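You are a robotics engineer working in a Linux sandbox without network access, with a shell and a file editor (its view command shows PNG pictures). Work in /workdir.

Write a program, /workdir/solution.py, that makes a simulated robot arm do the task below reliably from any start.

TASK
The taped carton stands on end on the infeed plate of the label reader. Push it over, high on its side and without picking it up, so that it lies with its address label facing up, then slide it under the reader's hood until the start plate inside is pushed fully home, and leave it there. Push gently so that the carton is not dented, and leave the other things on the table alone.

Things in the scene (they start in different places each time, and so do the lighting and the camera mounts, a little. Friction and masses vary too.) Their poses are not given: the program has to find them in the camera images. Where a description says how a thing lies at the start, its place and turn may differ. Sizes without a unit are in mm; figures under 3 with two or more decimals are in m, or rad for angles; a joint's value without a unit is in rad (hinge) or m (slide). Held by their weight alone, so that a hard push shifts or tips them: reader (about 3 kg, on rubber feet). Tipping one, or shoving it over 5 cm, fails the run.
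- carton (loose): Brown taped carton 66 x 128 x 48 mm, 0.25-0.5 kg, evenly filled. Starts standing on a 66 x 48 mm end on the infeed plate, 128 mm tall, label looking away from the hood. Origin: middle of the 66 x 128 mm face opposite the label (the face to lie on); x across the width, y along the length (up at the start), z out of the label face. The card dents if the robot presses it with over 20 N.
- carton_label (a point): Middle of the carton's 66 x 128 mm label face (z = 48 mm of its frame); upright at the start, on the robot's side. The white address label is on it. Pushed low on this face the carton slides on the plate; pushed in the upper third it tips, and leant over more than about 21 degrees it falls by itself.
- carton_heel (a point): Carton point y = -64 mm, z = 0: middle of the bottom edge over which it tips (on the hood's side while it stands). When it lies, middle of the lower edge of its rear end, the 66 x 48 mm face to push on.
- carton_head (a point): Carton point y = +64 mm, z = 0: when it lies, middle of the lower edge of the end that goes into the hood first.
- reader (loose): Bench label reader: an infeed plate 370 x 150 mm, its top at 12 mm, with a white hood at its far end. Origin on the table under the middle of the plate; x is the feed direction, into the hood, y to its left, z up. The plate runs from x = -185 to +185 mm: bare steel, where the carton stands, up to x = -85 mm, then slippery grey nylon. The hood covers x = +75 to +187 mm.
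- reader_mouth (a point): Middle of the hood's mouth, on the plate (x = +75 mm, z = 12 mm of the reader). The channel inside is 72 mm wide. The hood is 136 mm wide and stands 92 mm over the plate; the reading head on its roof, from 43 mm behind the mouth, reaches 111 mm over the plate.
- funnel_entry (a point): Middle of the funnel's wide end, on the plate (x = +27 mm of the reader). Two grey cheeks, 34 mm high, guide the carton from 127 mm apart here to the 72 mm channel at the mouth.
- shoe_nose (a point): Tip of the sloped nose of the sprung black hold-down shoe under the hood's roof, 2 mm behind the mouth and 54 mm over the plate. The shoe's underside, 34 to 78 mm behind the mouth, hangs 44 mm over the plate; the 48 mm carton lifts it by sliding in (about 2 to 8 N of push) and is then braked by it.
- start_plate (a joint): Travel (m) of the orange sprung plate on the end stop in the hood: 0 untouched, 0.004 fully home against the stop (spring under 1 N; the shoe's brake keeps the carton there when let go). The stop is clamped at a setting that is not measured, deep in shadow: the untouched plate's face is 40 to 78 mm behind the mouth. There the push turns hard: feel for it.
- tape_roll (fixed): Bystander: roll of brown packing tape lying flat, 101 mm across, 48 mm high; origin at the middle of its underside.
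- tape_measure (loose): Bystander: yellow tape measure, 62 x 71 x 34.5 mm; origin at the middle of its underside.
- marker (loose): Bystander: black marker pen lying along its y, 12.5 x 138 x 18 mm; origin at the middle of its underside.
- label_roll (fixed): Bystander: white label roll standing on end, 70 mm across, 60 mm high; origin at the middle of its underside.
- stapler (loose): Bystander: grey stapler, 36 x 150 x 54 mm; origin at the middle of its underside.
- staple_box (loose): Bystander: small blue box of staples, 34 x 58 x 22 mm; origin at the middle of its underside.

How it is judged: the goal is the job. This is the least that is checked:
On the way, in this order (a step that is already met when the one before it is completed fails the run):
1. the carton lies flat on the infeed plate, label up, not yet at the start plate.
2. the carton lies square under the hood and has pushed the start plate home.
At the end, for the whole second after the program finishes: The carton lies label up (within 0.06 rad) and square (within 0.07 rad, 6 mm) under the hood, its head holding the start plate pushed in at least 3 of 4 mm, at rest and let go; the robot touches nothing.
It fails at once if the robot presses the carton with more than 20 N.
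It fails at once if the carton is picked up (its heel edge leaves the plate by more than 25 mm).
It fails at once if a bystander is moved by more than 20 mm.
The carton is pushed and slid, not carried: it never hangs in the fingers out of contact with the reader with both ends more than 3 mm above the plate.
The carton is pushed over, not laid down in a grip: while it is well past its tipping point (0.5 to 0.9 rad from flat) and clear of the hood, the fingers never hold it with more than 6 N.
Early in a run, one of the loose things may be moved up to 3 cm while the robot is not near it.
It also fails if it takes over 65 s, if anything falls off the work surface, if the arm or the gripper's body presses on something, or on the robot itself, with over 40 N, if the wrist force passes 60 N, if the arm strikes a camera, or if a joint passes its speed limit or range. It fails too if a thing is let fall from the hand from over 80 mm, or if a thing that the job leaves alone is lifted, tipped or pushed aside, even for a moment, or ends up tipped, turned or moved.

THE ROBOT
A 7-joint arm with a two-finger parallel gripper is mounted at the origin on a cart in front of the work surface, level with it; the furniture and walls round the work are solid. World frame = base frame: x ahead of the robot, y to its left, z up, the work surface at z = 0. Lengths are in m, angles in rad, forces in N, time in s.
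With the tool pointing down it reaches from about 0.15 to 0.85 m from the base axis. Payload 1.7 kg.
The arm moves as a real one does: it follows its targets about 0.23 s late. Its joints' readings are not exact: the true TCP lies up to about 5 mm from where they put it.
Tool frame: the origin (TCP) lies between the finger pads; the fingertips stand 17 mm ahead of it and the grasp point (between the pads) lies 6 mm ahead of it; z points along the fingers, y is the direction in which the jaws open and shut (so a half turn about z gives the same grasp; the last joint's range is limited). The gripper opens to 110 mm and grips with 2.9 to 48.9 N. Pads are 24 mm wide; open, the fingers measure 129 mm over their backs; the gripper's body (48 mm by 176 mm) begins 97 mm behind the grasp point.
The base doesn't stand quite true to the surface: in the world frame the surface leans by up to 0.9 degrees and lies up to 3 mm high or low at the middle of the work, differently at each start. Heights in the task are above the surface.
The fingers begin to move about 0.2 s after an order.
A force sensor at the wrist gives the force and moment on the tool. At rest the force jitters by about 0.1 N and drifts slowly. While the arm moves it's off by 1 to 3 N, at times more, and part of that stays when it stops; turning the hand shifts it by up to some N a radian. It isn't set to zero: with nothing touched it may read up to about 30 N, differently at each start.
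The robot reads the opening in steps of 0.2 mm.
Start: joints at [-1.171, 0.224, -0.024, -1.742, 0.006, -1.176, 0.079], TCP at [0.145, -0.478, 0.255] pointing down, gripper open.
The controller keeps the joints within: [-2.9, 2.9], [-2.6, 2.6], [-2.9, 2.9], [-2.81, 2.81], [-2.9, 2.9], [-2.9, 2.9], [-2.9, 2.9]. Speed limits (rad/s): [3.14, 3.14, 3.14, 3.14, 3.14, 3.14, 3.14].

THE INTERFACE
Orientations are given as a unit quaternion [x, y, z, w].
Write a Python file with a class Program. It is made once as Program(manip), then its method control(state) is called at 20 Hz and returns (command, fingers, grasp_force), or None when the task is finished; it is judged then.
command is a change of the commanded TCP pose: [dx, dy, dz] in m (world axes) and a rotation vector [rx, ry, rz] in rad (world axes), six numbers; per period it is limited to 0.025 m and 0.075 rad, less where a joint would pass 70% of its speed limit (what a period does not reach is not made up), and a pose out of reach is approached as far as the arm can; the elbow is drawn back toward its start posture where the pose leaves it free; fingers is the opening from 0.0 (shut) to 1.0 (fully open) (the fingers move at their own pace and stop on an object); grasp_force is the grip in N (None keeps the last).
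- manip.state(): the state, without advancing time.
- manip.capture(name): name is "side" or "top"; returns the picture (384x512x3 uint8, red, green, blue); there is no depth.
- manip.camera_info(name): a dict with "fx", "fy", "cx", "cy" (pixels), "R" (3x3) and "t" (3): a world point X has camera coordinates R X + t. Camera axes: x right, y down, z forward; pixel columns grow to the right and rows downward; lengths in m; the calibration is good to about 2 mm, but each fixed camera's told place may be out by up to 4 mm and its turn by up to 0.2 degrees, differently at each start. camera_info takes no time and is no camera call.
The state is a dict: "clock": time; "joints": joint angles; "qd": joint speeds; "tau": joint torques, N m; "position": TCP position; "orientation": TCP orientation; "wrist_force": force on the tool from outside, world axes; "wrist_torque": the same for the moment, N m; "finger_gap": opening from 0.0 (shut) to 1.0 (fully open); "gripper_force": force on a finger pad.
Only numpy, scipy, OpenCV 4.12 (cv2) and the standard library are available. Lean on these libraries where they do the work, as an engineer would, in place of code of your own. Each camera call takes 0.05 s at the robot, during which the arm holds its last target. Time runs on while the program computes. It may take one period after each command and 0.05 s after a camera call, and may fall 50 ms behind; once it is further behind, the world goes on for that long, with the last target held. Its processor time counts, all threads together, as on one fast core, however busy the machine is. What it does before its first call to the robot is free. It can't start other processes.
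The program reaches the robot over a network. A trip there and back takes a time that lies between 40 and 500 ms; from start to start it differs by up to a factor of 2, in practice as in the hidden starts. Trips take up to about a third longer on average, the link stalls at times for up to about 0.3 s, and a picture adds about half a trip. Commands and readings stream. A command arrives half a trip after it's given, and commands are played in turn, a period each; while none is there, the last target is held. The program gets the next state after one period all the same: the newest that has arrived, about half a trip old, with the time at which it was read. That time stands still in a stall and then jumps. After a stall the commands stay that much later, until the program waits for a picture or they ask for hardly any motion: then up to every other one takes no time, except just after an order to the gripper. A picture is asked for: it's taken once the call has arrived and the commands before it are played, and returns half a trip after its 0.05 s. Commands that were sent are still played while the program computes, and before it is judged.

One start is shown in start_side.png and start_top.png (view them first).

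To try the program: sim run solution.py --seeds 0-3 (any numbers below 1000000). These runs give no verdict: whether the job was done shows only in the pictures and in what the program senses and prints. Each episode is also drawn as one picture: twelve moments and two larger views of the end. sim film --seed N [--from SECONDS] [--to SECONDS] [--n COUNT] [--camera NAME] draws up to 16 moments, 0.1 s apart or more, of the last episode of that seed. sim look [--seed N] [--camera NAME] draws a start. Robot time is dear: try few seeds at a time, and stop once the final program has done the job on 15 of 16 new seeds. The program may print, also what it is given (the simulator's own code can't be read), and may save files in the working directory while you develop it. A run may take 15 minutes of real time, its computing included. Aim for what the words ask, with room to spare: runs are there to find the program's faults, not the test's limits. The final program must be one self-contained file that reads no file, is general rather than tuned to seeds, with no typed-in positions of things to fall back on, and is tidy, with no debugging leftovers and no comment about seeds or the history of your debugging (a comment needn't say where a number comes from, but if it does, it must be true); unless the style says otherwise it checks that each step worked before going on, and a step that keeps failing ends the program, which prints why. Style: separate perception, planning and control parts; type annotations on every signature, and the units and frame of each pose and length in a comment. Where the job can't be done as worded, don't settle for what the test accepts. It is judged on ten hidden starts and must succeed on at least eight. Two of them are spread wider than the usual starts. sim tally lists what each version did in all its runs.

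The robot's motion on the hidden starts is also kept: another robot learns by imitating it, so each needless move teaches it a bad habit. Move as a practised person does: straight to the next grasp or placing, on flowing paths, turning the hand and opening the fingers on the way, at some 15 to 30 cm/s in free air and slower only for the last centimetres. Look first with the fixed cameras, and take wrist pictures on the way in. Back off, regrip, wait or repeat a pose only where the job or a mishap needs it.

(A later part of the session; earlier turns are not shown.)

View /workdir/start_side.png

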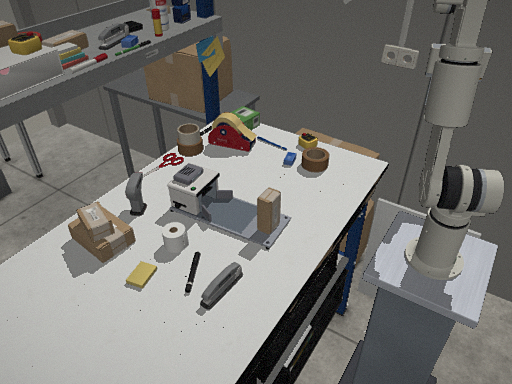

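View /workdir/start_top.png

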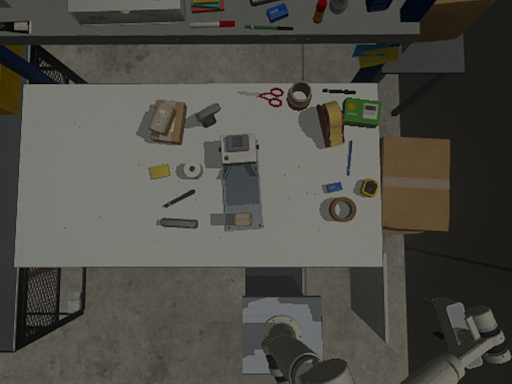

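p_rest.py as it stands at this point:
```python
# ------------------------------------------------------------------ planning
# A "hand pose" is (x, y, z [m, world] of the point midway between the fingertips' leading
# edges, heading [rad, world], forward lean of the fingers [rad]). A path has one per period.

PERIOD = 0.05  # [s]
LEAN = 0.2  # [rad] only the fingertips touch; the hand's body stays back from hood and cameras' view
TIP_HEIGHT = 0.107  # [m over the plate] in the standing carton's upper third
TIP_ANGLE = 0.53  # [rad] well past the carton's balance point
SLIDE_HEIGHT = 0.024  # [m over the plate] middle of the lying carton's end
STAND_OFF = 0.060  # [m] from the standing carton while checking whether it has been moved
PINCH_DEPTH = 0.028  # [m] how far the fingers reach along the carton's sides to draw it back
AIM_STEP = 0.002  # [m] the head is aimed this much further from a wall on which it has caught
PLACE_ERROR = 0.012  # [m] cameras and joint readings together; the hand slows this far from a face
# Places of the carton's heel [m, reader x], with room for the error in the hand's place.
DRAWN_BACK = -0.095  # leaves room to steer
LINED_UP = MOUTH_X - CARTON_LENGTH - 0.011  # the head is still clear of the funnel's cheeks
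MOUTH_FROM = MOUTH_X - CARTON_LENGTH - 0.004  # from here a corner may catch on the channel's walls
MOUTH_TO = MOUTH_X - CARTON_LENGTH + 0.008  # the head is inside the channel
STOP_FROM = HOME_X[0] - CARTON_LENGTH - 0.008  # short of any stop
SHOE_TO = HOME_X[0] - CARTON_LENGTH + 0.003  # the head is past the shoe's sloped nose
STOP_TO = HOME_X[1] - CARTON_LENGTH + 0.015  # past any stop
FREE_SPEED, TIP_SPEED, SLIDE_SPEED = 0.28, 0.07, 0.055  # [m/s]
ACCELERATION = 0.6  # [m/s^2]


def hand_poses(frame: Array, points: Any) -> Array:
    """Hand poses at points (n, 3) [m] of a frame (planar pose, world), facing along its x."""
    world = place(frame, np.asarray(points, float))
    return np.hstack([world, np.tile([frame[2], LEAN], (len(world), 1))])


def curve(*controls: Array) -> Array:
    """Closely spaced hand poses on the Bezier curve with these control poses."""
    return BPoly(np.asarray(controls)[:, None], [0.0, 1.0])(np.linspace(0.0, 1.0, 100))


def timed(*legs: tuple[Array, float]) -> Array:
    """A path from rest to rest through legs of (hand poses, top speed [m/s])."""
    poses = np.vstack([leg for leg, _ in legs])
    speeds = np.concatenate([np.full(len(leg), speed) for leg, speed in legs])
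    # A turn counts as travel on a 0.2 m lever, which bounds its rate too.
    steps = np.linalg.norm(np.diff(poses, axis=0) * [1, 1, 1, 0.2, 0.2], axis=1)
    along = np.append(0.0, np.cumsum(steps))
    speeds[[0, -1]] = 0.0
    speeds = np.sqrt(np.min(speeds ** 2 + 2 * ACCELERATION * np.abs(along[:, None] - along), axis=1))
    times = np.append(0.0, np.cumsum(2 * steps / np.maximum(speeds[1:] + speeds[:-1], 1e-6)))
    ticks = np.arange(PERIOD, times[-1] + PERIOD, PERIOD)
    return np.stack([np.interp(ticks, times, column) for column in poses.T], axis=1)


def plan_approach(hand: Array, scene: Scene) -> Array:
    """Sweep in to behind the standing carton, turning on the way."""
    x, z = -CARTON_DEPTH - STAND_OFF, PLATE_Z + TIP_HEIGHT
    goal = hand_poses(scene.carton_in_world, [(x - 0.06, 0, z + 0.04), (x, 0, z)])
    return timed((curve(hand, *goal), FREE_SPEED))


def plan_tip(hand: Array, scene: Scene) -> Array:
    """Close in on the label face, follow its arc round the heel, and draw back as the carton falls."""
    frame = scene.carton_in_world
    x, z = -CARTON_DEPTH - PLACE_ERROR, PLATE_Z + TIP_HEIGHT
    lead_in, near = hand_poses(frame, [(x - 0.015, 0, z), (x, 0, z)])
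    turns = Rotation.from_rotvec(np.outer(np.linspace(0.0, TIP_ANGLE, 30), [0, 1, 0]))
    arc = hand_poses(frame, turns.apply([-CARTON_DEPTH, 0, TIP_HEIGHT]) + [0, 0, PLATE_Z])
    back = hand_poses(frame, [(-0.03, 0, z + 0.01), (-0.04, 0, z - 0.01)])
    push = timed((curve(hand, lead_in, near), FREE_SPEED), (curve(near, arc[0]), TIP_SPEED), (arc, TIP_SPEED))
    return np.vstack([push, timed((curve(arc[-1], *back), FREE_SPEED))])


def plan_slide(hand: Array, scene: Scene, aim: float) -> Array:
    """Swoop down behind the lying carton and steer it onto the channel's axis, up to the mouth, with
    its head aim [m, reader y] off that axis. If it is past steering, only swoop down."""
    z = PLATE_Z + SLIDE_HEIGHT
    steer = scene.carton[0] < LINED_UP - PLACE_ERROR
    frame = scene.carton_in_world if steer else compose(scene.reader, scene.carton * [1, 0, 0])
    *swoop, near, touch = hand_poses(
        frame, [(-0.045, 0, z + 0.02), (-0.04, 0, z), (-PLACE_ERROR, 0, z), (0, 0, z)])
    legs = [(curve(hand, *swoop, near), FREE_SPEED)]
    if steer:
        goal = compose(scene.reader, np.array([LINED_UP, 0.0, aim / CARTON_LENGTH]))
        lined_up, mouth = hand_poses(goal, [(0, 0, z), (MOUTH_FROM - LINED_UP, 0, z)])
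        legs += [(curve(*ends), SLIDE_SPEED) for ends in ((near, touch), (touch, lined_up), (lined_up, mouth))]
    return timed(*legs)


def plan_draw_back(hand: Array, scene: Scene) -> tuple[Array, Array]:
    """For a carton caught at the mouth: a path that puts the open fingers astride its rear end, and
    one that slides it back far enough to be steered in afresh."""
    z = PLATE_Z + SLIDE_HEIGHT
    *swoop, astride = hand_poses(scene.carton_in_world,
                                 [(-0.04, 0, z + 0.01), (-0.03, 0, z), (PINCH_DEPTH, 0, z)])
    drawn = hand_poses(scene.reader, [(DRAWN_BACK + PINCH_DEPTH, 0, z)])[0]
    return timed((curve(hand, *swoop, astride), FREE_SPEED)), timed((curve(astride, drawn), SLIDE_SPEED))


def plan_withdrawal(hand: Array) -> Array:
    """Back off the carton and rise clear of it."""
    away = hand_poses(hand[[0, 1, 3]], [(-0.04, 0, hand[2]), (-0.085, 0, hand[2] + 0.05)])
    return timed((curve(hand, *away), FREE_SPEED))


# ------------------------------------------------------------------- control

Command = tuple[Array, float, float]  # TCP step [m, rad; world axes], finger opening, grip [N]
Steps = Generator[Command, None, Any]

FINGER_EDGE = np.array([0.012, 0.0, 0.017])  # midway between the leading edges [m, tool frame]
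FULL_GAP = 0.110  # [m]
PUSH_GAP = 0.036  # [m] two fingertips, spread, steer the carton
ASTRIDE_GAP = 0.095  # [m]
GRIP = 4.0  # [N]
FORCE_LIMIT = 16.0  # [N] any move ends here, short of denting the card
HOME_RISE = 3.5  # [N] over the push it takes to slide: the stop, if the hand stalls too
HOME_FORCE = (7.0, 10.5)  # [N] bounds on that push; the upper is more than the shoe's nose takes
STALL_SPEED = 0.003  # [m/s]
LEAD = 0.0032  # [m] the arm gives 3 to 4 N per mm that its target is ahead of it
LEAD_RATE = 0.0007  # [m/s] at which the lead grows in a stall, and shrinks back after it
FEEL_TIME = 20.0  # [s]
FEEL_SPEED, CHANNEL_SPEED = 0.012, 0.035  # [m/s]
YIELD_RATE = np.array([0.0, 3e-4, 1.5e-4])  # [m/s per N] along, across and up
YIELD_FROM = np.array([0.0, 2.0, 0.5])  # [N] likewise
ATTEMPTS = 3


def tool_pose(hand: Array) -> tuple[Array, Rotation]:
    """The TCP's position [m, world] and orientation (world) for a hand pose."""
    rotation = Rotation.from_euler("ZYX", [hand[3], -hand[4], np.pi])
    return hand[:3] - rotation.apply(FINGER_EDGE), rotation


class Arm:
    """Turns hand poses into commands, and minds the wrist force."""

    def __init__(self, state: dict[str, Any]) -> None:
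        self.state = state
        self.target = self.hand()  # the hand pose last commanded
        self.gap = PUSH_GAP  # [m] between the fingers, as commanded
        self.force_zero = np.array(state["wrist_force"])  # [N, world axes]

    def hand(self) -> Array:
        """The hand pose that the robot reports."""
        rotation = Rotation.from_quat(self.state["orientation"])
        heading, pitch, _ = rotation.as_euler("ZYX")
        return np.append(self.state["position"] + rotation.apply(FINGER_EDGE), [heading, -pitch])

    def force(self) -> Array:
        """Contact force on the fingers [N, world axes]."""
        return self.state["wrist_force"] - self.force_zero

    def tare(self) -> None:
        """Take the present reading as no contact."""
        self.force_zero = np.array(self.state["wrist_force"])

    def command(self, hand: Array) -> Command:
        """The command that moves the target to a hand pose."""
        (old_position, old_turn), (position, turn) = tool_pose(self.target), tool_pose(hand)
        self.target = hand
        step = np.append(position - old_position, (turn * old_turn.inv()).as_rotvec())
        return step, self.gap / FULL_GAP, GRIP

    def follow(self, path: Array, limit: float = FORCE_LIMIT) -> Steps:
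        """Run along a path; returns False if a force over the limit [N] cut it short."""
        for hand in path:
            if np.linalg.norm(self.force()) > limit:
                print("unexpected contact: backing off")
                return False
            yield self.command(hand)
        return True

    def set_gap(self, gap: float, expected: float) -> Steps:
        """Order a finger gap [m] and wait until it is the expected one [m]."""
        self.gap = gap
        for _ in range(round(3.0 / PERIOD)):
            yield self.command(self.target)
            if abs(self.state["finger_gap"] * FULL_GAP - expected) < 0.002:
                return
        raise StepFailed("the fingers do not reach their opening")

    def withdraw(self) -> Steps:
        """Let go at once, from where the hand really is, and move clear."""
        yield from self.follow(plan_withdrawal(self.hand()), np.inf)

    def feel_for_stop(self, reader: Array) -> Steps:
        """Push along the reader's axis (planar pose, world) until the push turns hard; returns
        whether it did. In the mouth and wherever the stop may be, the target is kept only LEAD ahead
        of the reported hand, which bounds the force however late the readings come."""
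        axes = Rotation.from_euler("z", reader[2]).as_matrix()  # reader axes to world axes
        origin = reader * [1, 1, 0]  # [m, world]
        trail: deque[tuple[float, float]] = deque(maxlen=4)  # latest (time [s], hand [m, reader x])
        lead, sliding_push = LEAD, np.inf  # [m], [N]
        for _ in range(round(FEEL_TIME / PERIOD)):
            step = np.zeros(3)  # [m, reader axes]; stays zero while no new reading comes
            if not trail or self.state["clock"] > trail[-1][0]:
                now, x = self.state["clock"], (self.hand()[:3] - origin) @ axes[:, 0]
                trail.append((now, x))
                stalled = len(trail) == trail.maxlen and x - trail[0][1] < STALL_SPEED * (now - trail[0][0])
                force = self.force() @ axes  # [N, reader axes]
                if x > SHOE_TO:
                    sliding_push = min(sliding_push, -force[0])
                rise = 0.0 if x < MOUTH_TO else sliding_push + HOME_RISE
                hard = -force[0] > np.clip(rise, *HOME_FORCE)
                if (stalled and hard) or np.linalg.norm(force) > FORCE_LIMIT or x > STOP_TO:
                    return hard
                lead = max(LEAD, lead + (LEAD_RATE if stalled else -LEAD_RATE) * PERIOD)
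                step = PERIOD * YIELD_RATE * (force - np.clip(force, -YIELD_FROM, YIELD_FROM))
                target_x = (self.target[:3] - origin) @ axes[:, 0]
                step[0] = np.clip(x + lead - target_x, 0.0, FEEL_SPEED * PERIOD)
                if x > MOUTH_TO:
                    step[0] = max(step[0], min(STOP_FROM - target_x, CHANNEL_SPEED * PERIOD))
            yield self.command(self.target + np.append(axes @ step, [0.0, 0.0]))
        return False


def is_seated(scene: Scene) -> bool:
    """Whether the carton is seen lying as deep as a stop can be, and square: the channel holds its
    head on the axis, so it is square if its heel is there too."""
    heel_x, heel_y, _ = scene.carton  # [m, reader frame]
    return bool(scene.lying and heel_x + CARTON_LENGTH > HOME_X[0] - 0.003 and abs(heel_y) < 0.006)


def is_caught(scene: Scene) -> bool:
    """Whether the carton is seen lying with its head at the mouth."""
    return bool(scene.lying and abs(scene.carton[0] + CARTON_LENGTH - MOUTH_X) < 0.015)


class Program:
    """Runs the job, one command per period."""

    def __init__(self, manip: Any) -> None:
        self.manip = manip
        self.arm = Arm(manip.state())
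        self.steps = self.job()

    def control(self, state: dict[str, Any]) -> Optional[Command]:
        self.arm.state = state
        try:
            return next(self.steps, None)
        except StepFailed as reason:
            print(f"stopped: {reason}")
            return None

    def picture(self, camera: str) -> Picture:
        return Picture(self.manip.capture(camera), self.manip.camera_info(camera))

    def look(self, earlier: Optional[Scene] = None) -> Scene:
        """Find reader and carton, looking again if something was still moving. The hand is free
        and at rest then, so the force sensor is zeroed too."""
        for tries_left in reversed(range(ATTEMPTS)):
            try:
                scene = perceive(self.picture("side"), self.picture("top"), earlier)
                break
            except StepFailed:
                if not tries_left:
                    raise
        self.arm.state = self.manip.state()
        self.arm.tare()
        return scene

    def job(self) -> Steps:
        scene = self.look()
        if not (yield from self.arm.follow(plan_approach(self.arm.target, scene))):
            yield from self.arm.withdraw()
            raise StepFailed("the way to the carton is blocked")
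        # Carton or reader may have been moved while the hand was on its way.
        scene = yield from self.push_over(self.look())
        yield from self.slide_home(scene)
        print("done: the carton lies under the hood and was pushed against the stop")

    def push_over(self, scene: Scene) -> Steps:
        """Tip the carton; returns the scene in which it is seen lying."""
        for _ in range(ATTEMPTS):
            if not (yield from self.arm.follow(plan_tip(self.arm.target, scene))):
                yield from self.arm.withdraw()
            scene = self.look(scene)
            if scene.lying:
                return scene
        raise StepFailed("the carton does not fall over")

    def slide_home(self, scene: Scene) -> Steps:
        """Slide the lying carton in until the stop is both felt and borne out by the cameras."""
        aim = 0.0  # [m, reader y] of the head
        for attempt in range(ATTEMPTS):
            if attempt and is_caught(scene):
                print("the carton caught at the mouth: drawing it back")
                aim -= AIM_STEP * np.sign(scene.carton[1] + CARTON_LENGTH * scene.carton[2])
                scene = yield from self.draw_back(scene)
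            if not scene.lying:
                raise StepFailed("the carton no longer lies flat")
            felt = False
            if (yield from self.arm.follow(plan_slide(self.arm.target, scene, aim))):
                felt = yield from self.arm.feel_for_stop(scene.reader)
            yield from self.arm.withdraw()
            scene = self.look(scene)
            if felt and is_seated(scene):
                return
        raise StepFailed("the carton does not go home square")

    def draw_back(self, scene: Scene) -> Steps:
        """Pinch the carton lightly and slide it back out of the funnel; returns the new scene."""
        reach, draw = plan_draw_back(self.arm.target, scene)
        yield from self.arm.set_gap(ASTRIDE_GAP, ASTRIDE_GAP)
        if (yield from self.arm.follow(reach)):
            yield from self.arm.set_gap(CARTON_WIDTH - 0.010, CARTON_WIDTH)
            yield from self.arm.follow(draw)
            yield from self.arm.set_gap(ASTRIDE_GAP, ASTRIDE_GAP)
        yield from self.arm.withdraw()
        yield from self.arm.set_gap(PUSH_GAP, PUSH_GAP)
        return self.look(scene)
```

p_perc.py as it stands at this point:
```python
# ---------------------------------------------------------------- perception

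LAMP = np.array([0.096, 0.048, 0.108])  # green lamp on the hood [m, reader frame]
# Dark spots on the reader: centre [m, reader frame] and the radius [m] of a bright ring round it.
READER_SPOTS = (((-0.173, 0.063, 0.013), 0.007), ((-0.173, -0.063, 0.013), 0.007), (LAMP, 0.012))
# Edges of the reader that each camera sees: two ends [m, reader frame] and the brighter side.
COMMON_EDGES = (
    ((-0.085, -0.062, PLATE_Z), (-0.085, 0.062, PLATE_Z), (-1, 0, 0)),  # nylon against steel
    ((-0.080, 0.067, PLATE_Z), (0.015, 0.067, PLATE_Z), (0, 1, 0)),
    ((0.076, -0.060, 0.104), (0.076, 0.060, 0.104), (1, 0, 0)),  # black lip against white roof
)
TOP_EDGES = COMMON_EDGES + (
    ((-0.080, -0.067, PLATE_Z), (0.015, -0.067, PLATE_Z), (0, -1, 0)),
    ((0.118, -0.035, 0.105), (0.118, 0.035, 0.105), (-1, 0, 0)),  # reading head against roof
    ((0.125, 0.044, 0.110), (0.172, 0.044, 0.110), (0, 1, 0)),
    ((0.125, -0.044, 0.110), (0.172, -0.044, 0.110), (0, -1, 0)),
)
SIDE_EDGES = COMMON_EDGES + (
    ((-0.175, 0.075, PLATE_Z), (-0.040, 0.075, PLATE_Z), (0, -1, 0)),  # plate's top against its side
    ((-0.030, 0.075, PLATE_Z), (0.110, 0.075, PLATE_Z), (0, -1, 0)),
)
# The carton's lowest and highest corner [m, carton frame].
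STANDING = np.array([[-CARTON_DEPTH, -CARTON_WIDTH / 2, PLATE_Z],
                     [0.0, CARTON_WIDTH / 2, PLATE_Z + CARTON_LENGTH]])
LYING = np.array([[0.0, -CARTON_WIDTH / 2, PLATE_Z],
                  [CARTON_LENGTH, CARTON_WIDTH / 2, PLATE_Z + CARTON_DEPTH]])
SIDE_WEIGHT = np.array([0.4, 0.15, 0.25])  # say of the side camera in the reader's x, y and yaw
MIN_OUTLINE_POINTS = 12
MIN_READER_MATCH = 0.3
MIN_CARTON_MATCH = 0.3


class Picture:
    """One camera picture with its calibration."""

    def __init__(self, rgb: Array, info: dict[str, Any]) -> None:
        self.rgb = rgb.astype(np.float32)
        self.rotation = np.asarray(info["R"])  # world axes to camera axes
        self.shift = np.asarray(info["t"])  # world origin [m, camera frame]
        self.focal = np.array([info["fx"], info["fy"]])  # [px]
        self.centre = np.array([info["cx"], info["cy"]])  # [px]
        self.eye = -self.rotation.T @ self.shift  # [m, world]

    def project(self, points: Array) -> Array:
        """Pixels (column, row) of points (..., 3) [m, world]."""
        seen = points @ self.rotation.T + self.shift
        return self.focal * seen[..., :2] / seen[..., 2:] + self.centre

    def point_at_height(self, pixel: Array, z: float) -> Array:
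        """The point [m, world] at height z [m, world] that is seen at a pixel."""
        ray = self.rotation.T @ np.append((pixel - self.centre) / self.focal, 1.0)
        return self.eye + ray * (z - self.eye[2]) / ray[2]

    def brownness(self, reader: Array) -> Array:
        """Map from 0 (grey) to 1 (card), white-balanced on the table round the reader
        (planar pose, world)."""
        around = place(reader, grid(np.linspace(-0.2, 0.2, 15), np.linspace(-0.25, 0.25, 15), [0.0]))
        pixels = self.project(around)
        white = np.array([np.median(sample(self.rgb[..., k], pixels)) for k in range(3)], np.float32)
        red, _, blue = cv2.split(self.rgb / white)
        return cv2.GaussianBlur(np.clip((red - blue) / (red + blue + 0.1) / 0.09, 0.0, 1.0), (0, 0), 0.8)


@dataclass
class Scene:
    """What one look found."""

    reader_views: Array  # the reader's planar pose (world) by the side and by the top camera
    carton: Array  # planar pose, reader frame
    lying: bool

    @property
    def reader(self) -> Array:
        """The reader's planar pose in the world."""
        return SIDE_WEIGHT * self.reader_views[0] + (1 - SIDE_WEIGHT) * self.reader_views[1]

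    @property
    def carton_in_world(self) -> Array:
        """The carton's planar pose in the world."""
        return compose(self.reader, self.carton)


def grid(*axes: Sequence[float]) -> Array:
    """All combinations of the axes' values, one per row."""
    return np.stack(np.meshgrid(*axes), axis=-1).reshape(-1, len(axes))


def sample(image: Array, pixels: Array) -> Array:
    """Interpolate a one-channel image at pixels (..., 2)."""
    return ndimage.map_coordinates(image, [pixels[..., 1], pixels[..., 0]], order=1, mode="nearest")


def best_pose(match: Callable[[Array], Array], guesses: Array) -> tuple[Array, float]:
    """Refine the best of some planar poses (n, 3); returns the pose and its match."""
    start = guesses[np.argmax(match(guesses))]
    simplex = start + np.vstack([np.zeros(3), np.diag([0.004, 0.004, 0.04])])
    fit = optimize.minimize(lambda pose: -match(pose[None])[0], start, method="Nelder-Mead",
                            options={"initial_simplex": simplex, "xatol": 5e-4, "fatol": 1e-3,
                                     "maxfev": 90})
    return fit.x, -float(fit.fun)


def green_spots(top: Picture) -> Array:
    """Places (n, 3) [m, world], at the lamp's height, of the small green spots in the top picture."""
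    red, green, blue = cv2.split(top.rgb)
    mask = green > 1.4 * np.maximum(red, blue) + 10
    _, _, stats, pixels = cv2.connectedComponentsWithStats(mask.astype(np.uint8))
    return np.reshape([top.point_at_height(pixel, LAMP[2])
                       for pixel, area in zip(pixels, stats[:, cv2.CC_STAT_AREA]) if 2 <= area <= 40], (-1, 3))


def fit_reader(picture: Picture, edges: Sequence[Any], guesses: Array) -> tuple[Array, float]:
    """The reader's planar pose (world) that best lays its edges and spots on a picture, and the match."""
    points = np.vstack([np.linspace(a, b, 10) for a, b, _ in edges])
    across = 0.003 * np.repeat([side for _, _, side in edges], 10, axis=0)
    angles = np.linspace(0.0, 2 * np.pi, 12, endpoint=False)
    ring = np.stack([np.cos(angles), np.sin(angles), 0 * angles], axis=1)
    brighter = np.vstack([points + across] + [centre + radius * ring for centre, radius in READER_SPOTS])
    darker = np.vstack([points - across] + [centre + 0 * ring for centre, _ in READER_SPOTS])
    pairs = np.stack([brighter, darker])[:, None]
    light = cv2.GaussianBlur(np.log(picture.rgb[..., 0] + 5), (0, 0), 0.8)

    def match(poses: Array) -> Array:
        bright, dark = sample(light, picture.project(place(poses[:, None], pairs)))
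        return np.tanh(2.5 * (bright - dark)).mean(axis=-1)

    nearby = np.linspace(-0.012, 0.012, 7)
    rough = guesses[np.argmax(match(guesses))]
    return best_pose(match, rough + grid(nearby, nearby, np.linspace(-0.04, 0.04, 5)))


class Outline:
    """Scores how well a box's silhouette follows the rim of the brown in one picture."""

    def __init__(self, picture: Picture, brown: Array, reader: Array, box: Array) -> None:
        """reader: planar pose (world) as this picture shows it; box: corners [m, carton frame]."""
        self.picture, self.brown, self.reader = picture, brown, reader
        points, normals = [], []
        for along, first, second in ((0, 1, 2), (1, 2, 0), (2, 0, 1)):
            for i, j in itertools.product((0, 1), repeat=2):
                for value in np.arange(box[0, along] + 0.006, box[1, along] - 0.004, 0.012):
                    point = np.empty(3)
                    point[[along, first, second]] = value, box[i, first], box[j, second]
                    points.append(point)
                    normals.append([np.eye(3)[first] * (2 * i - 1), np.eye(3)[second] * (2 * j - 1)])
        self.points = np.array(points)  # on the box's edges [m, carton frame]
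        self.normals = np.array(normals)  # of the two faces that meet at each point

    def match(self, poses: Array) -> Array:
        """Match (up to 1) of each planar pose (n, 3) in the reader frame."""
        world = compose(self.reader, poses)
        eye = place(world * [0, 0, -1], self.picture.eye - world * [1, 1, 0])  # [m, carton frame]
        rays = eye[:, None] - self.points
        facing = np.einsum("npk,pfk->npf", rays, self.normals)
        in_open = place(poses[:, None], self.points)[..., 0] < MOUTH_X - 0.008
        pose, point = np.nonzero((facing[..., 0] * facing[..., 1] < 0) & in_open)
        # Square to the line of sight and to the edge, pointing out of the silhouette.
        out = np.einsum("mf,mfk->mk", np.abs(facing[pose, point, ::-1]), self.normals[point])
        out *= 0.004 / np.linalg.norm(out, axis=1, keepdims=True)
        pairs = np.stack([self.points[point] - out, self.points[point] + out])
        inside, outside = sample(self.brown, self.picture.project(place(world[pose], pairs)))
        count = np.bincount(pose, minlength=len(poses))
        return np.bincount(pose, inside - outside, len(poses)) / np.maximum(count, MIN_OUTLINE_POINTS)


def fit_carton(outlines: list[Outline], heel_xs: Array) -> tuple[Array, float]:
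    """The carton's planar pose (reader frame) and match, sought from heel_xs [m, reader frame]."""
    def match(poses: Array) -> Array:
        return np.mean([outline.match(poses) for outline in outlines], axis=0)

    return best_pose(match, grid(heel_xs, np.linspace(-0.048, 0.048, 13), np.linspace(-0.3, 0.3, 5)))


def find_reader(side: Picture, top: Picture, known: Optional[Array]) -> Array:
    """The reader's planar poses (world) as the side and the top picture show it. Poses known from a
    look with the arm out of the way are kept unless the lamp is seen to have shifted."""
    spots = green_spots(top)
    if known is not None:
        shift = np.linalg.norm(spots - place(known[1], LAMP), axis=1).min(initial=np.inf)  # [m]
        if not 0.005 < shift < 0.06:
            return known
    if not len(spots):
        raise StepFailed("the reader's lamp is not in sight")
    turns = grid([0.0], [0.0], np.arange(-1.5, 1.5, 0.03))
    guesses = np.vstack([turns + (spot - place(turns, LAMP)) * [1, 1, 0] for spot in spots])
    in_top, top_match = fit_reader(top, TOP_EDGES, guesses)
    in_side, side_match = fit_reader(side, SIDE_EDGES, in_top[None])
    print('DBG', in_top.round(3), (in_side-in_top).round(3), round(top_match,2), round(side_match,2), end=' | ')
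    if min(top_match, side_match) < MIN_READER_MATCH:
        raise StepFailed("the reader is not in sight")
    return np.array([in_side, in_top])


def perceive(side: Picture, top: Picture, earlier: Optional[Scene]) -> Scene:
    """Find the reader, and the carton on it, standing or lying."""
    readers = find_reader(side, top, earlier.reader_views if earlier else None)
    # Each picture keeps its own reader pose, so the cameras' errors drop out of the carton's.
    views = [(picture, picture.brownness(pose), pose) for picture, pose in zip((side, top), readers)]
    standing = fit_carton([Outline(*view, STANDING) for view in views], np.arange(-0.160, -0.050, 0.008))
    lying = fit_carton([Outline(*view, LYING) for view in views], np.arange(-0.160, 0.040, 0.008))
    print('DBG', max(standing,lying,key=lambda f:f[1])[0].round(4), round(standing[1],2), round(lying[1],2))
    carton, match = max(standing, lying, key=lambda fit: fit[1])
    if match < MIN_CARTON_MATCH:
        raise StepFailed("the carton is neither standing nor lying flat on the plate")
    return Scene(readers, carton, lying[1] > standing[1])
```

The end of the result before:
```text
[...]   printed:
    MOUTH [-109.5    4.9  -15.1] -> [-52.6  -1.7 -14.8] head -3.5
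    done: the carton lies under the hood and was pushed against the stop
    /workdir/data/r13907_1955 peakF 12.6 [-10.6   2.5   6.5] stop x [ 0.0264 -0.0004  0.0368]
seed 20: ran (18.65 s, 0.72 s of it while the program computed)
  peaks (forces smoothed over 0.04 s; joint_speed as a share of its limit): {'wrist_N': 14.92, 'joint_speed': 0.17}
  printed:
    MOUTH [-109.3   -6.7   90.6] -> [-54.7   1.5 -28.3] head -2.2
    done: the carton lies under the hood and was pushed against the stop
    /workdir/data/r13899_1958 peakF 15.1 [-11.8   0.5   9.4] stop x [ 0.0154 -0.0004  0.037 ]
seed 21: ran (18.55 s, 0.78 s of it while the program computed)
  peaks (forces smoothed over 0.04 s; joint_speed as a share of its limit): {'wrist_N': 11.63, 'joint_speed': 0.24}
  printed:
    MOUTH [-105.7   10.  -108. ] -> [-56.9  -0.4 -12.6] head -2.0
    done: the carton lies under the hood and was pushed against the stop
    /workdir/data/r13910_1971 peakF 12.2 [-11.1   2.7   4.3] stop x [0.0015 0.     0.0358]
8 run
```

```bash
cd /workdir; python3 - <<'E'
s=open('p_rest.py').read()
s=s.replace("AIM_STEP = 0.002 ","AIM = 0.0015  # [m, reader y] offsets the head's tendency to run to the right when pushed\nAIM_STEP = 0.0025 ").replace("aim = 0.0  #","aim = AIM  #")
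s=s.replace("LEAN = 0.2  # [rad] only the fingertips touch; the hand's body stays back from hood and cameras' view","LEAN = 0.2  # [rad] only the fingertips touch, and the hand's body stays back from the hood")
s=s.replace('''    def picture(self, camera: str) -> Picture:
''','''    def picture(self, camera: str) -> Picture:
        """Take a picture with a fixed camera."""
''').replace('''    def job(self) -> Steps:
''','''    def job(self) -> Steps:
        """Look, reach, push the carton over and slide it home."""
''').replace('''Optional[Command]:
        self.arm''','''Optional[Command]:
        """The next command, or None once the job is done or given up."""
        self.arm''')
s=s.replace('''                rise = 0.0 if x < MOUTH_TO else sliding_push + HOME_RISE
                hard = -force[0] > np.clip(rise, *HOME_FORCE)''','''                threshold = 0.0 if x < MOUTH_TO else sliding_push + HOME_RISE  # [N]
                hard = -force[0] > np.clip(threshold, *HOME_FORCE)''').replace("                if x > MOUTH_TO:\n","                if x > MOUTH_TO:  # nothing hard lies between here and STOP_FROM\n")
open('p_rest.py','w').write(s)
E
cat p_head.py p_perc.py p_rest.py | grep -v "print('DBG'" > solution.py; sed -n '/-- planning/,$p' solution.py; awk 'length>112' solution.py; python3 -c "import solution"
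```

```bash
cd /workdir; sim run solution.py --seeds 100-107
```

```text
# ------------------------------------------------------------------ planning
# A "hand pose" is (x, y, z [m, world] of the point midway between the fingertips' leading
# edges, heading [rad, world], forward lean of the fingers [rad]). A path has one per period.

PERIOD = 0.05  # [s]
LEAN = 0.2  # [rad] only the fingertips touch, and the hand's body stays back from the hood
TIP_HEIGHT = 0.107  # [m over the plate] in the standing carton's upper third
TIP_ANGLE = 0.53  # [rad] well past the carton's balance point
SLIDE_HEIGHT = 0.024  # [m over the plate] middle of the lying carton's end
STAND_OFF = 0.060  # [m] from the standing carton while checking whether it has been moved
PINCH_DEPTH = 0.028  # [m] how far the fingers reach along the carton's sides to draw it back
AIM = 0.0015  # [m, reader y] offsets the head's tendency to run to the right when pushed
AIM_STEP = 0.0025  # [m] the head is aimed this much further from a wall on which it has caught
PLACE_ERROR = 0.012  # [m] cameras and joint readings together; the hand slows this far from a face
# Places of the carton's heel [m, reader x], with room for the error in the hand's place.
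DRAWN_BACK = -0.095  # leaves room to steer
LINED_UP = MOUTH_X - CARTON_LENGTH - 0.011  # the head is still clear of the funnel's cheeks
MOUTH_FROM = MOUTH_X - CARTON_LENGTH - 0.004  # from here a corner may catch on the channel's walls
MOUTH_TO = MOUTH_X - CARTON_LENGTH + 0.008  # the head is inside the channel
STOP_FROM = HOME_X[0] - CARTON_LENGTH - 0.008  # short of any stop
SHOE_TO = HOME_X[0] - CARTON_LENGTH + 0.003  # the head is past the shoe's sloped nose
STOP_TO = HOME_X[1] - CARTON_LENGTH + 0.015  # past any stop
FREE_SPEED, TIP_SPEED, SLIDE_SPEED = 0.28, 0.07, 0.055  # [m/s]
ACCELERATION = 0.6  # [m/s^2]


def hand_poses(frame: Array, points: Any) -> Array:
    """Hand poses at points (n, 3) [m] of a frame (planar pose, world), facing along its x."""
    world = place(frame, np.asarray(points, float))
    return np.hstack([world, np.tile([frame[2], LEAN], (len(world), 1))])


def curve(*controls: Array) -> Array:
    """Closely spaced hand poses on the Bezier curve with these control poses."""
    return BPoly(np.asarray(controls)[:, None], [0.0, 1.0])(np.linspace(0.0, 1.0, 100))


def timed(*legs: tuple[Array, float]) -> Array:
    """A path from rest to rest through legs of (hand poses, top speed [m/s])."""
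    poses = np.vstack([leg for leg, _ in legs])
    speeds = np.concatenate([np.full(len(leg), speed) for leg, speed in legs])
    # A turn counts as travel on a 0.2 m lever, which bounds its rate too.
    steps = np.linalg.norm(np.diff(poses, axis=0) * [1, 1, 1, 0.2, 0.2], axis=1)
    along = np.append(0.0, np.cumsum(steps))
    speeds[[0, -1]] = 0.0
    speeds = np.sqrt(np.min(speeds ** 2 + 2 * ACCELERATION * np.abs(along[:, None] - along), axis=1))
    times = np.append(0.0, np.cumsum(2 * steps / np.maximum(speeds[1:] + speeds[:-1], 1e-6)))
    ticks = np.arange(PERIOD, times[-1] + PERIOD, PERIOD)
    return np.stack([np.interp(ticks, times, column) for column in poses.T], axis=1)


def plan_approach(hand: Array, scene: Scene) -> Array:
    """Sweep in to behind the standing carton, turning on the way."""
    x, z = -CARTON_DEPTH - STAND_OFF, PLATE_Z + TIP_HEIGHT
    goal = hand_poses(scene.carton_in_world, [(x - 0.06, 0, z + 0.04), (x, 0, z)])
    return timed((curve(hand, *goal), FREE_SPEED))


def plan_tip(hand: Array, scene: Scene) -> Array:
    """Close in on the label face, follow its arc round the heel, and draw back as the carton falls."""
    frame = scene.carton_in_world
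    x, z = -CARTON_DEPTH - PLACE_ERROR, PLATE_Z + TIP_HEIGHT
    lead_in, near = hand_poses(frame, [(x - 0.015, 0, z), (x, 0, z)])
    turns = Rotation.from_rotvec(np.outer(np.linspace(0.0, TIP_ANGLE, 30), [0, 1, 0]))
    arc = hand_poses(frame, turns.apply([-CARTON_DEPTH, 0, TIP_HEIGHT]) + [0, 0, PLATE_Z])
    back = hand_poses(frame, [(-0.03, 0, z + 0.01), (-0.04, 0, z - 0.01)])
    push = timed((curve(hand, lead_in, near), FREE_SPEED), (curve(near, arc[0]), TIP_SPEED), (arc, TIP_SPEED))
    return np.vstack([push, timed((curve(arc[-1], *back), FREE_SPEED))])


def plan_slide(hand: Array, scene: Scene, aim: float) -> Array:
    """Swoop down behind the lying carton and steer it onto the channel's axis, up to the mouth, with
    its head aim [m, reader y] off that axis. If it is past steering, only swoop down."""
    z = PLATE_Z + SLIDE_HEIGHT
    steer = scene.carton[0] < LINED_UP - PLACE_ERROR
    frame = scene.carton_in_world if steer else compose(scene.reader, scene.carton * [1, 0, 0])
    *swoop, near, touch = hand_poses(
        frame, [(-0.045, 0, z + 0.02), (-0.04, 0, z), (-PLACE_ERROR, 0, z), (0, 0, z)])
    legs = [(curve(hand, *swoop, near), FREE_SPEED)]
    if steer:
        goal = compose(scene.reader, np.array([LINED_UP, 0.0, aim / CARTON_LENGTH]))
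        lined_up, mouth = hand_poses(goal, [(0, 0, z), (MOUTH_FROM - LINED_UP, 0, z)])
        legs += [(curve(*ends), SLIDE_SPEED) for ends in ((near, touch), (touch, lined_up), (lined_up, mouth))]
    return timed(*legs)


def plan_draw_back(hand: Array, scene: Scene) -> tuple[Array, Array]:
    """For a carton caught at the mouth: a path that puts the open fingers astride its rear end, and
    one that slides it back far enough to be steered in afresh."""
    z = PLATE_Z + SLIDE_HEIGHT
    *swoop, astride = hand_poses(scene.carton_in_world,
                                 [(-0.04, 0, z + 0.01), (-0.03, 0, z), (PINCH_DEPTH, 0, z)])
    drawn = hand_poses(scene.reader, [(DRAWN_BACK + PINCH_DEPTH, 0, z)])[0]
    return timed((curve(hand, *swoop, astride), FREE_SPEED)), timed((curve(astride, drawn), SLIDE_SPEED))


def plan_withdrawal(hand: Array) -> Array:
    """Back off the carton and rise clear of it."""
    away = hand_poses(hand[[0, 1, 3]], [(-0.04, 0, hand[2]), (-0.085, 0, hand[2] + 0.05)])
    return timed((curve(hand, *away), FREE_SPEED))


# ------------------------------------------------------------------- control

Command = tuple[Array, float, float]  # TCP step [m, rad; world axes], finger opening, grip [N]
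Steps = Generator[Command, None, Any]

FINGER_EDGE = np.array([0.012, 0.0, 0.017])  # midway between the leading edges [m, tool frame]
FULL_GAP = 0.110  # [m]
PUSH_GAP = 0.036  # [m] two fingertips, spread, steer the carton
ASTRIDE_GAP = 0.095  # [m]
GRIP = 4.0  # [N]
FORCE_LIMIT = 16.0  # [N] any move ends here, short of denting the card
HOME_RISE = 3.5  # [N] over the push it takes to slide: the stop, if the hand stalls too
HOME_FORCE = (7.0, 10.5)  # [N] bounds on that push; the upper is more than the shoe's nose takes
STALL_SPEED = 0.003  # [m/s]
LEAD = 0.0032  # [m] the arm gives 3 to 4 N per mm that its target is ahead of it
LEAD_RATE = 0.0007  # [m/s] at which the lead grows in a stall, and shrinks back after it
FEEL_TIME = 20.0  # [s]
FEEL_SPEED, CHANNEL_SPEED = 0.012, 0.035  # [m/s]
YIELD_RATE = np.array([0.0, 3e-4, 1.5e-4])  # [m/s per N] along, across and up
YIELD_FROM = np.array([0.0, 2.0, 0.5])  # [N] likewise
ATTEMPTS = 3


def tool_pose(hand: Array) -> tuple[Array, Rotation]:
    """The TCP's position [m, world] and orientation (world) for a hand pose."""
    rotation = Rotation.from_euler("ZYX", [hand[3], -hand[4], np.pi])
    return hand[:3] - rotation.apply(FINGER_EDGE), rotation


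class Arm:
    """Turns hand poses into commands, and minds the wrist force."""

    def __init__(self, state: dict[str, Any]) -> None:
        self.state = state
        self.target = self.hand()  # the hand pose last commanded
        self.gap = PUSH_GAP  # [m] between the fingers, as commanded
        self.force_zero = np.array(state["wrist_force"])  # [N, world axes]

    def hand(self) -> Array:
        """The hand pose that the robot reports."""
        rotation = Rotation.from_quat(self.state["orientation"])
        heading, pitch, _ = rotation.as_euler("ZYX")
        return np.append(self.state["position"] + rotation.apply(FINGER_EDGE), [heading, -pitch])

    def force(self) -> Array:
        """Contact force on the fingers [N, world axes]."""
        return self.state["wrist_force"] - self.force_zero

    def tare(self) -> None:
        """Take the present reading as no contact."""
        self.force_zero = np.array(self.state["wrist_force"])

    def command(self, hand: Array) -> Command:
        """The command that moves the target to a hand pose."""
        (old_position, old_turn), (position, turn) = tool_pose(self.target), tool_pose(hand)
        self.target = hand
        step = np.append(position - old_position, (turn * old_turn.inv()).as_rotvec())
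        return step, self.gap / FULL_GAP, GRIP

    def follow(self, path: Array, limit: float = FORCE_LIMIT) -> Steps:
        """Run along a path; returns False if a force over the limit [N] cut it short."""
        for hand in path:
            if np.linalg.norm(self.force()) > limit:
                print("unexpected contact: backing off")
                return False
            yield self.command(hand)
        return True

    def set_gap(self, gap: float, expected: float) -> Steps:
        """Order a finger gap [m] and wait until it is the expected one [m]."""
        self.gap = gap
        for _ in range(round(3.0 / PERIOD)):
            yield self.command(self.target)
            if abs(self.state["finger_gap"] * FULL_GAP - expected) < 0.002:
                return
        raise StepFailed("the fingers do not reach their opening")

    def withdraw(self) -> Steps:
        """Let go at once, from where the hand really is, and move clear."""
        yield from self.follow(plan_withdrawal(self.hand()), np.inf)

    def feel_for_stop(self, reader: Array) -> Steps:
        """Push along the reader's axis (planar pose, world) until the push turns hard; returns
        whether it did. In the mouth and wherever the stop may be, the target is kept only LEAD ahead
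        of the reported hand, which bounds the force however late the readings come."""
        axes = Rotation.from_euler("z", reader[2]).as_matrix()  # reader axes to world axes
        origin = reader * [1, 1, 0]  # [m, world]
        trail: deque[tuple[float, float]] = deque(maxlen=4)  # latest (time [s], hand [m, reader x])
        lead, sliding_push = LEAD, np.inf  # [m], [N]
        for _ in range(round(FEEL_TIME / PERIOD)):
            step = np.zeros(3)  # [m, reader axes]; stays zero while no new reading comes
            if not trail or self.state["clock"] > trail[-1][0]:
                now, x = self.state["clock"], (self.hand()[:3] - origin) @ axes[:, 0]
                trail.append((now, x))
                stalled = len(trail) == trail.maxlen and x - trail[0][1] < STALL_SPEED * (now - trail[0][0])
                force = self.force() @ axes  # [N, reader axes]
                if x > SHOE_TO:
                    sliding_push = min(sliding_push, -force[0])
                threshold = 0.0 if x < MOUTH_TO else sliding_push + HOME_RISE  # [N]
                hard = -force[0] > np.clip(threshold, *HOME_FORCE)
                if (stalled and hard) or np.linalg.norm(force) > FORCE_LIMIT or x > STOP_TO:
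                    return hard
                lead = max(LEAD, lead + (LEAD_RATE if stalled else -LEAD_RATE) * PERIOD)
                step = PERIOD * YIELD_RATE * (force - np.clip(force, -YIELD_FROM, YIELD_FROM))
                target_x = (self.target[:3] - origin) @ axes[:, 0]
                step[0] = np.clip(x + lead - target_x, 0.0, FEEL_SPEED * PERIOD)
                if x > MOUTH_TO:  # nothing hard lies between here and STOP_FROM
                    step[0] = max(step[0], min(STOP_FROM - target_x, CHANNEL_SPEED * PERIOD))
            yield self.command(self.target + np.append(axes @ step, [0.0, 0.0]))
        return False


def is_seated(scene: Scene) -> bool:
    """Whether the carton is seen lying as deep as a stop can be, and square: the channel holds its
    head on the axis, so it is square if its heel is there too."""
    heel_x, heel_y, _ = scene.carton  # [m, reader frame]
    return bool(scene.lying and heel_x + CARTON_LENGTH > HOME_X[0] - 0.003 and abs(heel_y) < 0.006)


def is_caught(scene: Scene) -> bool:
    """Whether the carton is seen lying with its head at the mouth."""
    return bool(scene.lying and abs(scene.carton[0] + CARTON_LENGTH - MOUTH_X) < 0.015)


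class Program:
    """Runs the job, one command per period."""

    def __init__(self, manip: Any) -> None:
        self.manip = manip
        self.arm = Arm(manip.state())
        self.steps = self.job()

    def control(self, state: dict[str, Any]) -> Optional[Command]:
        """The next command, or None once the job is done or given up."""
        self.arm.state = state
        try:
            return next(self.steps, None)
        except StepFailed as reason:
            print(f"stopped: {reason}")
            return None

    def picture(self, camera: str) -> Picture:
        """Take a picture with a fixed camera."""
        return Picture(self.manip.capture(camera), self.manip.camera_info(camera))

    def look(self, earlier: Optional[Scene] = None) -> Scene:
        """Find reader and carton, looking again if something was still moving. The hand is free
        and at rest then, so the force sensor is zeroed too."""
        for tries_left in reversed(range(ATTEMPTS)):
            try:
                scene = perceive(self.picture("side"), self.picture("top"), earlier)
                break
            except StepFailed:
                if not tries_left:
                    raise
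        self.arm.state = self.manip.state()
        self.arm.tare()
        return scene

    def job(self) -> Steps:
        """Look, reach, push the carton over and slide it home."""
        scene = self.look()
        if not (yield from self.arm.follow(plan_approach(self.arm.target, scene))):
            yield from self.arm.withdraw()
            raise StepFailed("the way to the carton is blocked")
        # Carton or reader may have been moved while the hand was on its way.
        scene = yield from self.push_over(self.look())
        yield from self.slide_home(scene)
        print("done: the carton lies under the hood and was pushed against the stop")

    def push_over(self, scene: Scene) -> Steps:
        """Tip the carton; returns the scene in which it is seen lying."""
        for _ in range(ATTEMPTS):
            if not (yield from self.arm.follow(plan_tip(self.arm.target, scene))):
                yield from self.arm.withdraw()
            scene = self.look(scene)
            if scene.lying:
                return scene
        raise StepFailed("the carton does not fall over")

    def slide_home(self, scene: Scene) -> Steps:
        """Slide the lying carton in until the stop is both felt and borne out by the cameras."""
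        aim = AIM  # [m, reader y] of the head
        for attempt in range(ATTEMPTS):
            if attempt and is_caught(scene):
                print("the carton caught at the mouth: drawing it back")
                aim -= AIM_STEP * np.sign(scene.carton[1] + CARTON_LENGTH * scene.carton[2])
                scene = yield from self.draw_back(scene)
            if not scene.lying:
                raise StepFailed("the carton no longer lies flat")
            felt = False
            if (yield from self.arm.follow(plan_slide(self.arm.target, scene, aim))):
                felt = yield from self.arm.feel_for_stop(scene.reader)
            yield from self.arm.withdraw()
            scene = self.look(scene)
            if felt and is_seated(scene):
                return
        raise StepFailed("the carton does not go home square")

    def draw_back(self, scene: Scene) -> Steps:
        """Pinch the carton lightly and slide it back out of the funnel; returns the new scene."""
        reach, draw = plan_draw_back(self.arm.target, scene)
        yield from self.arm.set_gap(ASTRIDE_GAP, ASTRIDE_GAP)
        if (yield from self.arm.follow(reach)):
            yield from self.arm.set_gap(CARTON_WIDTH - 0.010, CARTON_WIDTH)
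            yield from self.arm.follow(draw)
            yield from self.arm.set_gap(ASTRIDE_GAP, ASTRIDE_GAP)
        yield from self.arm.withdraw()
        yield from self.arm.set_gap(PUSH_GAP, PUSH_GAP)
        return self.look(scene)
```

```text
seed 100: ran (21.71 s, 0.61 s of it while the program computed)
  peaks (forces smoothed over 0.04 s; joint_speed as a share of its limit): {'wrist_N': 10.99, 'joint_speed': 0.21}
  printed:
    done: the carton lies under the hood and was pushed against the stop
seed 101: ran (23.17 s, 0.63 s of it while the program computed)
  peaks (forces smoothed over 0.04 s; joint_speed as a share of its limit): {'wrist_N': 12.7, 'joint_speed': 0.17}
  printed:
    done: the carton lies under the hood and was pushed against the stop
seed 102: ran (17.89 s, 0.63 s of it while the program computed)
  peaks (forces smoothed over 0.04 s; joint_speed as a share of its limit): {'wrist_N': 13.86, 'joint_speed': 0.19}
  printed:
    done: the carton lies under the hood and was pushed against the stop
seed 103: ran (18.82 s, 0.6 s of it while the program computed)
  peaks (forces smoothed over 0.04 s; joint_speed as a share of its limit): {'wrist_N': 12.83, 'joint_speed': 0.15}
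  printed:
    done: the carton lies under the hood and was pushed against the stop
seed 104: ran (17.75 s, 0.58 s of it while the program computed)
  peaks (forces smoothed over 0.04 s; joint_speed as a share of its limit): {'wrist_N': 10.7, 'joint_speed': 0.17}
  printed:
    done: the carton lies under the hood and was pushed against the stop
seed 105: ran (20.31 s, 0.62 s of it while the program computed)
  peaks (forces smoothed over 0.04 s; joint_speed as a share of its limit): {'wrist_N': 12.02, 'joint_speed': 0.19}
  printed:
    done: the carton lies under the hood and was pushed against the stop
seed 106: ran (17.44 s, 0.59 s of it while the program computed)
  peaks (forces smoothed over 0.04 s; joint_speed as a share of its limit): {'wrist_N': 10.25, 'joint_speed': 0.16}
  printed:
    done: the carton lies under the hood and was pushed against the stop
seed 107: ran (16.85 s, 0.59 s of it while the program computed)
  peaks (forces smoothed over 0.04 s; joint_speed as a share of its limit): {'wrist_N': 11.22, 'joint_speed': 0.15}
  printed:
    done: the carton lies under the hood and was pushed against the stop
seed 100 drawn, picture: /workdir/pics/film_54_100.png
seed 101 drawn, picture: /workdir/pics/film_54_101.png
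seed 102 drawn, picture: /workdir/pics/film_54_102.png
seed 103 drawn, picture: /workdir/pics/film_54_103.png
seed 104 drawn, picture: /workdir/pics/film_54_104.png
seed 105 drawn, picture: /workdir/pics/film_54_105.png
seed 106 drawn, picture: /workdir/pics/film_54_106.png
seed 107 drawn, picture: /workdir/pics/film_54_107.png
8 run
```

```bash
cd /workdir; sim run solution.py --seeds 108-115 | grep -v drawn; python3 - <<'E'
import cv2,glob,numpy as np
ims=[]
for s in range(100,116):
    a=cv2.imread(sorted(glob.glob(f'pics/film_*_{s}.png'))[-1]); ims.append(cv2.resize(np.hstack([a[790:990,215:385],a[790:990,780:1010]]),None,fx=1.15,fy=1.15))
cv2.imwrite('pics/ends.png',np.vstack([np.hstack(ims[k:k+4]) for k in range(0,16,4)]))
E
sim tally | tail -20
```

View /workdir/pics/ends.png

```text
seed 108: ran (18.26 s, 0.59 s of it while the program computed)
  peaks (forces smoothed over 0.04 s; joint_speed as a share of its limit): {'wrist_N': 13.81, 'joint_speed': 0.16}
  printed:
    done: the carton lies under the hood and was pushed against the stop
seed 109: ran (23.87 s, 0.6 s of it while the program computed)
  peaks (forces smoothed over 0.04 s; joint_speed as a share of its limit): {'wrist_N': 12.94, 'joint_speed': 0.18}
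  printed:
    done: the carton lies under the hood and was pushed against the stop
seed 110: ran (19.17 s, 0.62 s of it while the program computed)
  peaks (forces smoothed over 0.04 s; joint_speed as a share of its limit): {'wrist_N': 14.37, 'joint_speed': 0.18}
  printed:
    done: the carton lies under the hood and was pushed against the stop
seed 111: ran (26.52 s, 0.89 s of it while the program computed)
  peaks (forces smoothed over 0.04 s; joint_speed as a share of its limit): {'wrist_N': 11.71, 'joint_speed': 0.16}
  printed:
    the carton caught at the mouth: drawing it back
    done: the carton lies under the hood and was pushed against the stop
seed 112: ran (16.3 s, 0.56 s of it while the program computed)
  peaks (forces smoothed over 0.04 s; joint_speed as a share of its limit): {'wrist_N': 12.27, 'joint_speed': 0.27}
  printed:
    done: the carton lies under the hood and was pushed against the stop
seed 113: ran (18.07 s, 0.62 s of it while the program computed)
  peaks (forces smoothed over 0.04 s; joint_speed as a share of its limit): {'wrist_N': 13.44, 'joint_speed': 0.19}
  printed:
    done: the carton lies under the hood and was pushed against the stop
seed 114: ran (17.94 s, 0.58 s of it while the program computed)
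  peaks (forces smoothed over 0.04 s; joint_speed as a share of its limit): {'wrist_N': 12.32, 'joint_speed': 0.17}
  printed:
    done: the carton lies under the hood and was pushed against the stop
seed 115: ran (18.02 s, 0.61 s of it while the program computed)
  peaks (forces smoothed over 0.04 s; joint_speed as a share of its limit): {'wrist_N': 11.63, 'joint_speed': 0.17}
  printed:
    done: the carton lies under the hood and was pushed against the stop
8 run
versions 1-1: 2 runs
version 2, grab.py: 12 runs, on seeds 2-13; peak wrist force 0 N, highest fall 0 mm, largest shift of a thing to be left alone 0 mm
version 3, dev.py: 2 runs, on seeds 0-1; peak wrist force 28 N, highest fall 16 mm, largest shift of a thing to be left alone 0 mm
version 4, dev.py: 2 runs, on seeds 0-1; peak wrist force 15 N, highest fall 21 mm, largest shift of a thing to be left alone 0 mm
version 5, dev.py: 8 runs, on seeds 2-9; peak wrist force 16 N, highest fall 21 mm, largest shift of a thing to be left alone 0 mm
version 6, dev.py: 4 runs, on seeds 2,4,10-11; peak wrist force 29 N, highest fall 22 mm, largest shift of a thing to be left alone 0 mm
version 7, dev2.py: 1 runs, on seeds 12; peak wrist force 62 N, highest fall 15 mm, largest shift of a thing to be left alone 0 mm
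version 8, dev_-0.035.py: 2 runs, on seeds 2,12; peak wrist force 16 N, highest fall 19 mm, largest shift of a thing to be left alone 0 mm
version 9, dev_0.05.py: 2 runs, on seeds 9-10; peak wrist force 15 N, highest fall 20 mm, largest shift of a thing to be left alone 0 mm
version 10, dev_-0.0045.py: 2 runs, on seeds 2,12; peak wrist force 14 N, highest fall 19 mm, largest shift of a thing to be left alone 0 mm
version 11, dev_0.006.py: 1 runs, on seeds 9; peak wrist force 11 N, highest fall 15 mm, largest shift of a thing to be left alone 0 mm
version 12, dev3.py: 8 runs, on seeds 14-21; peak wrist force 15 N, highest fall 21 mm, largest shift of a thing to be left alone 0 mm
version 13, solution.py as it stands: 16 runs, on seeds 100-115; peak wrist force 14 N, highest fall 22 mm, largest shift of a thing to be left alone 0 mm
```

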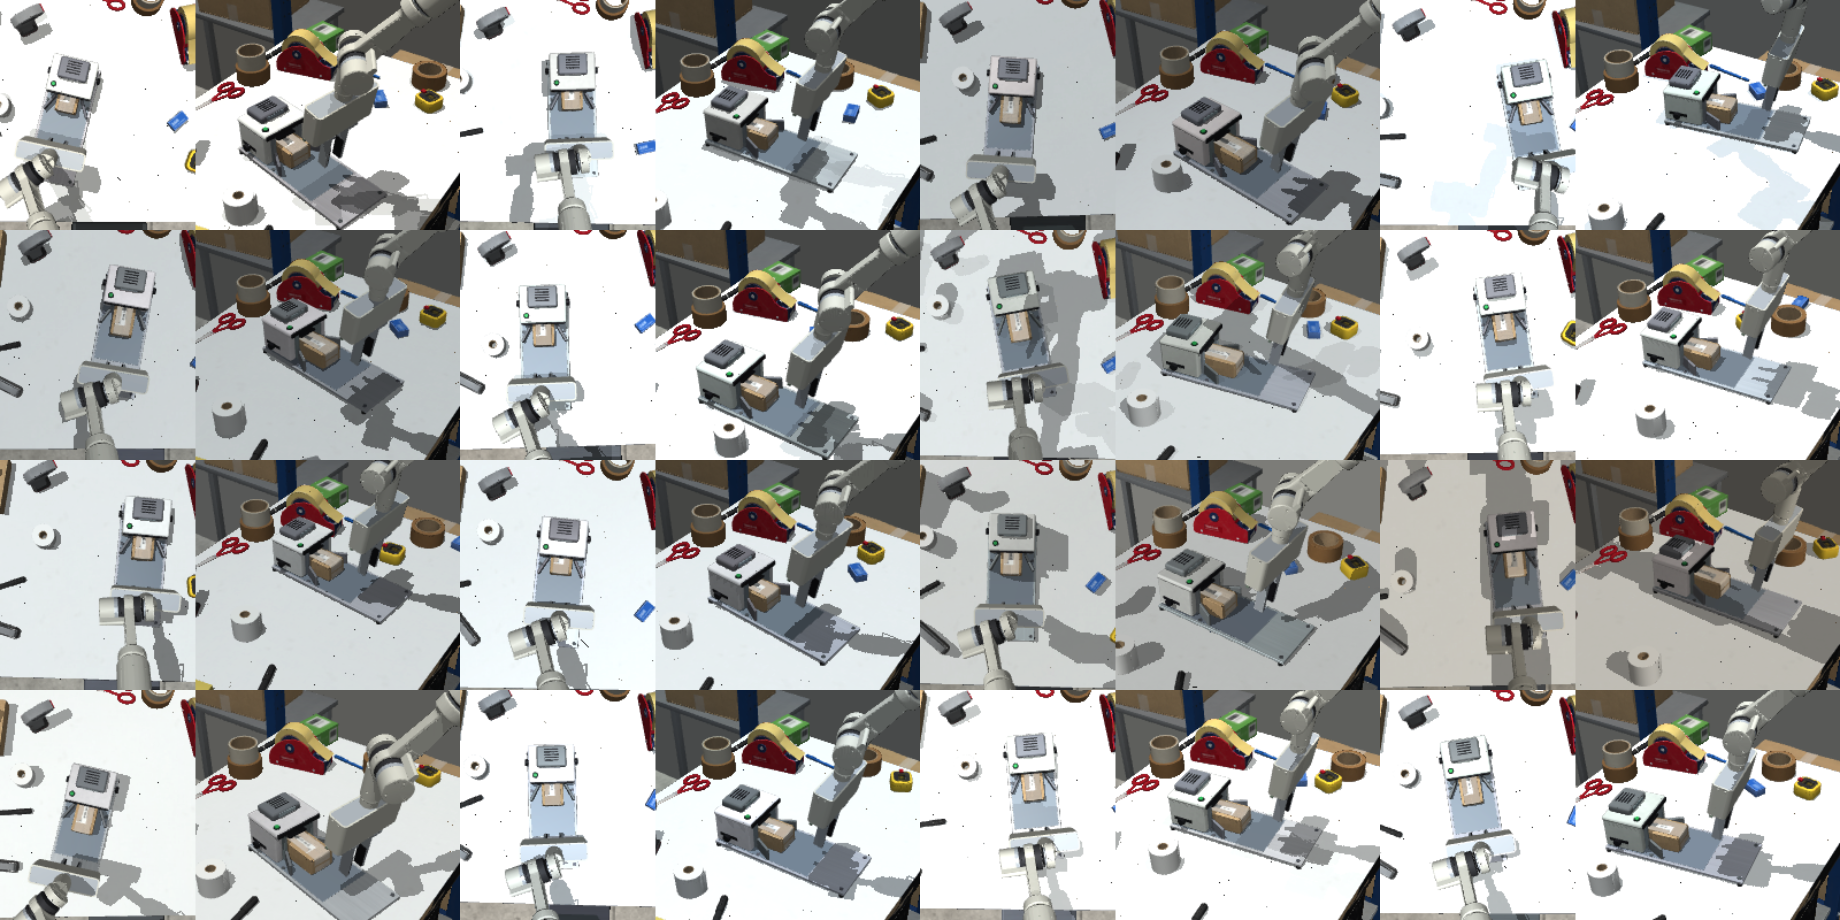

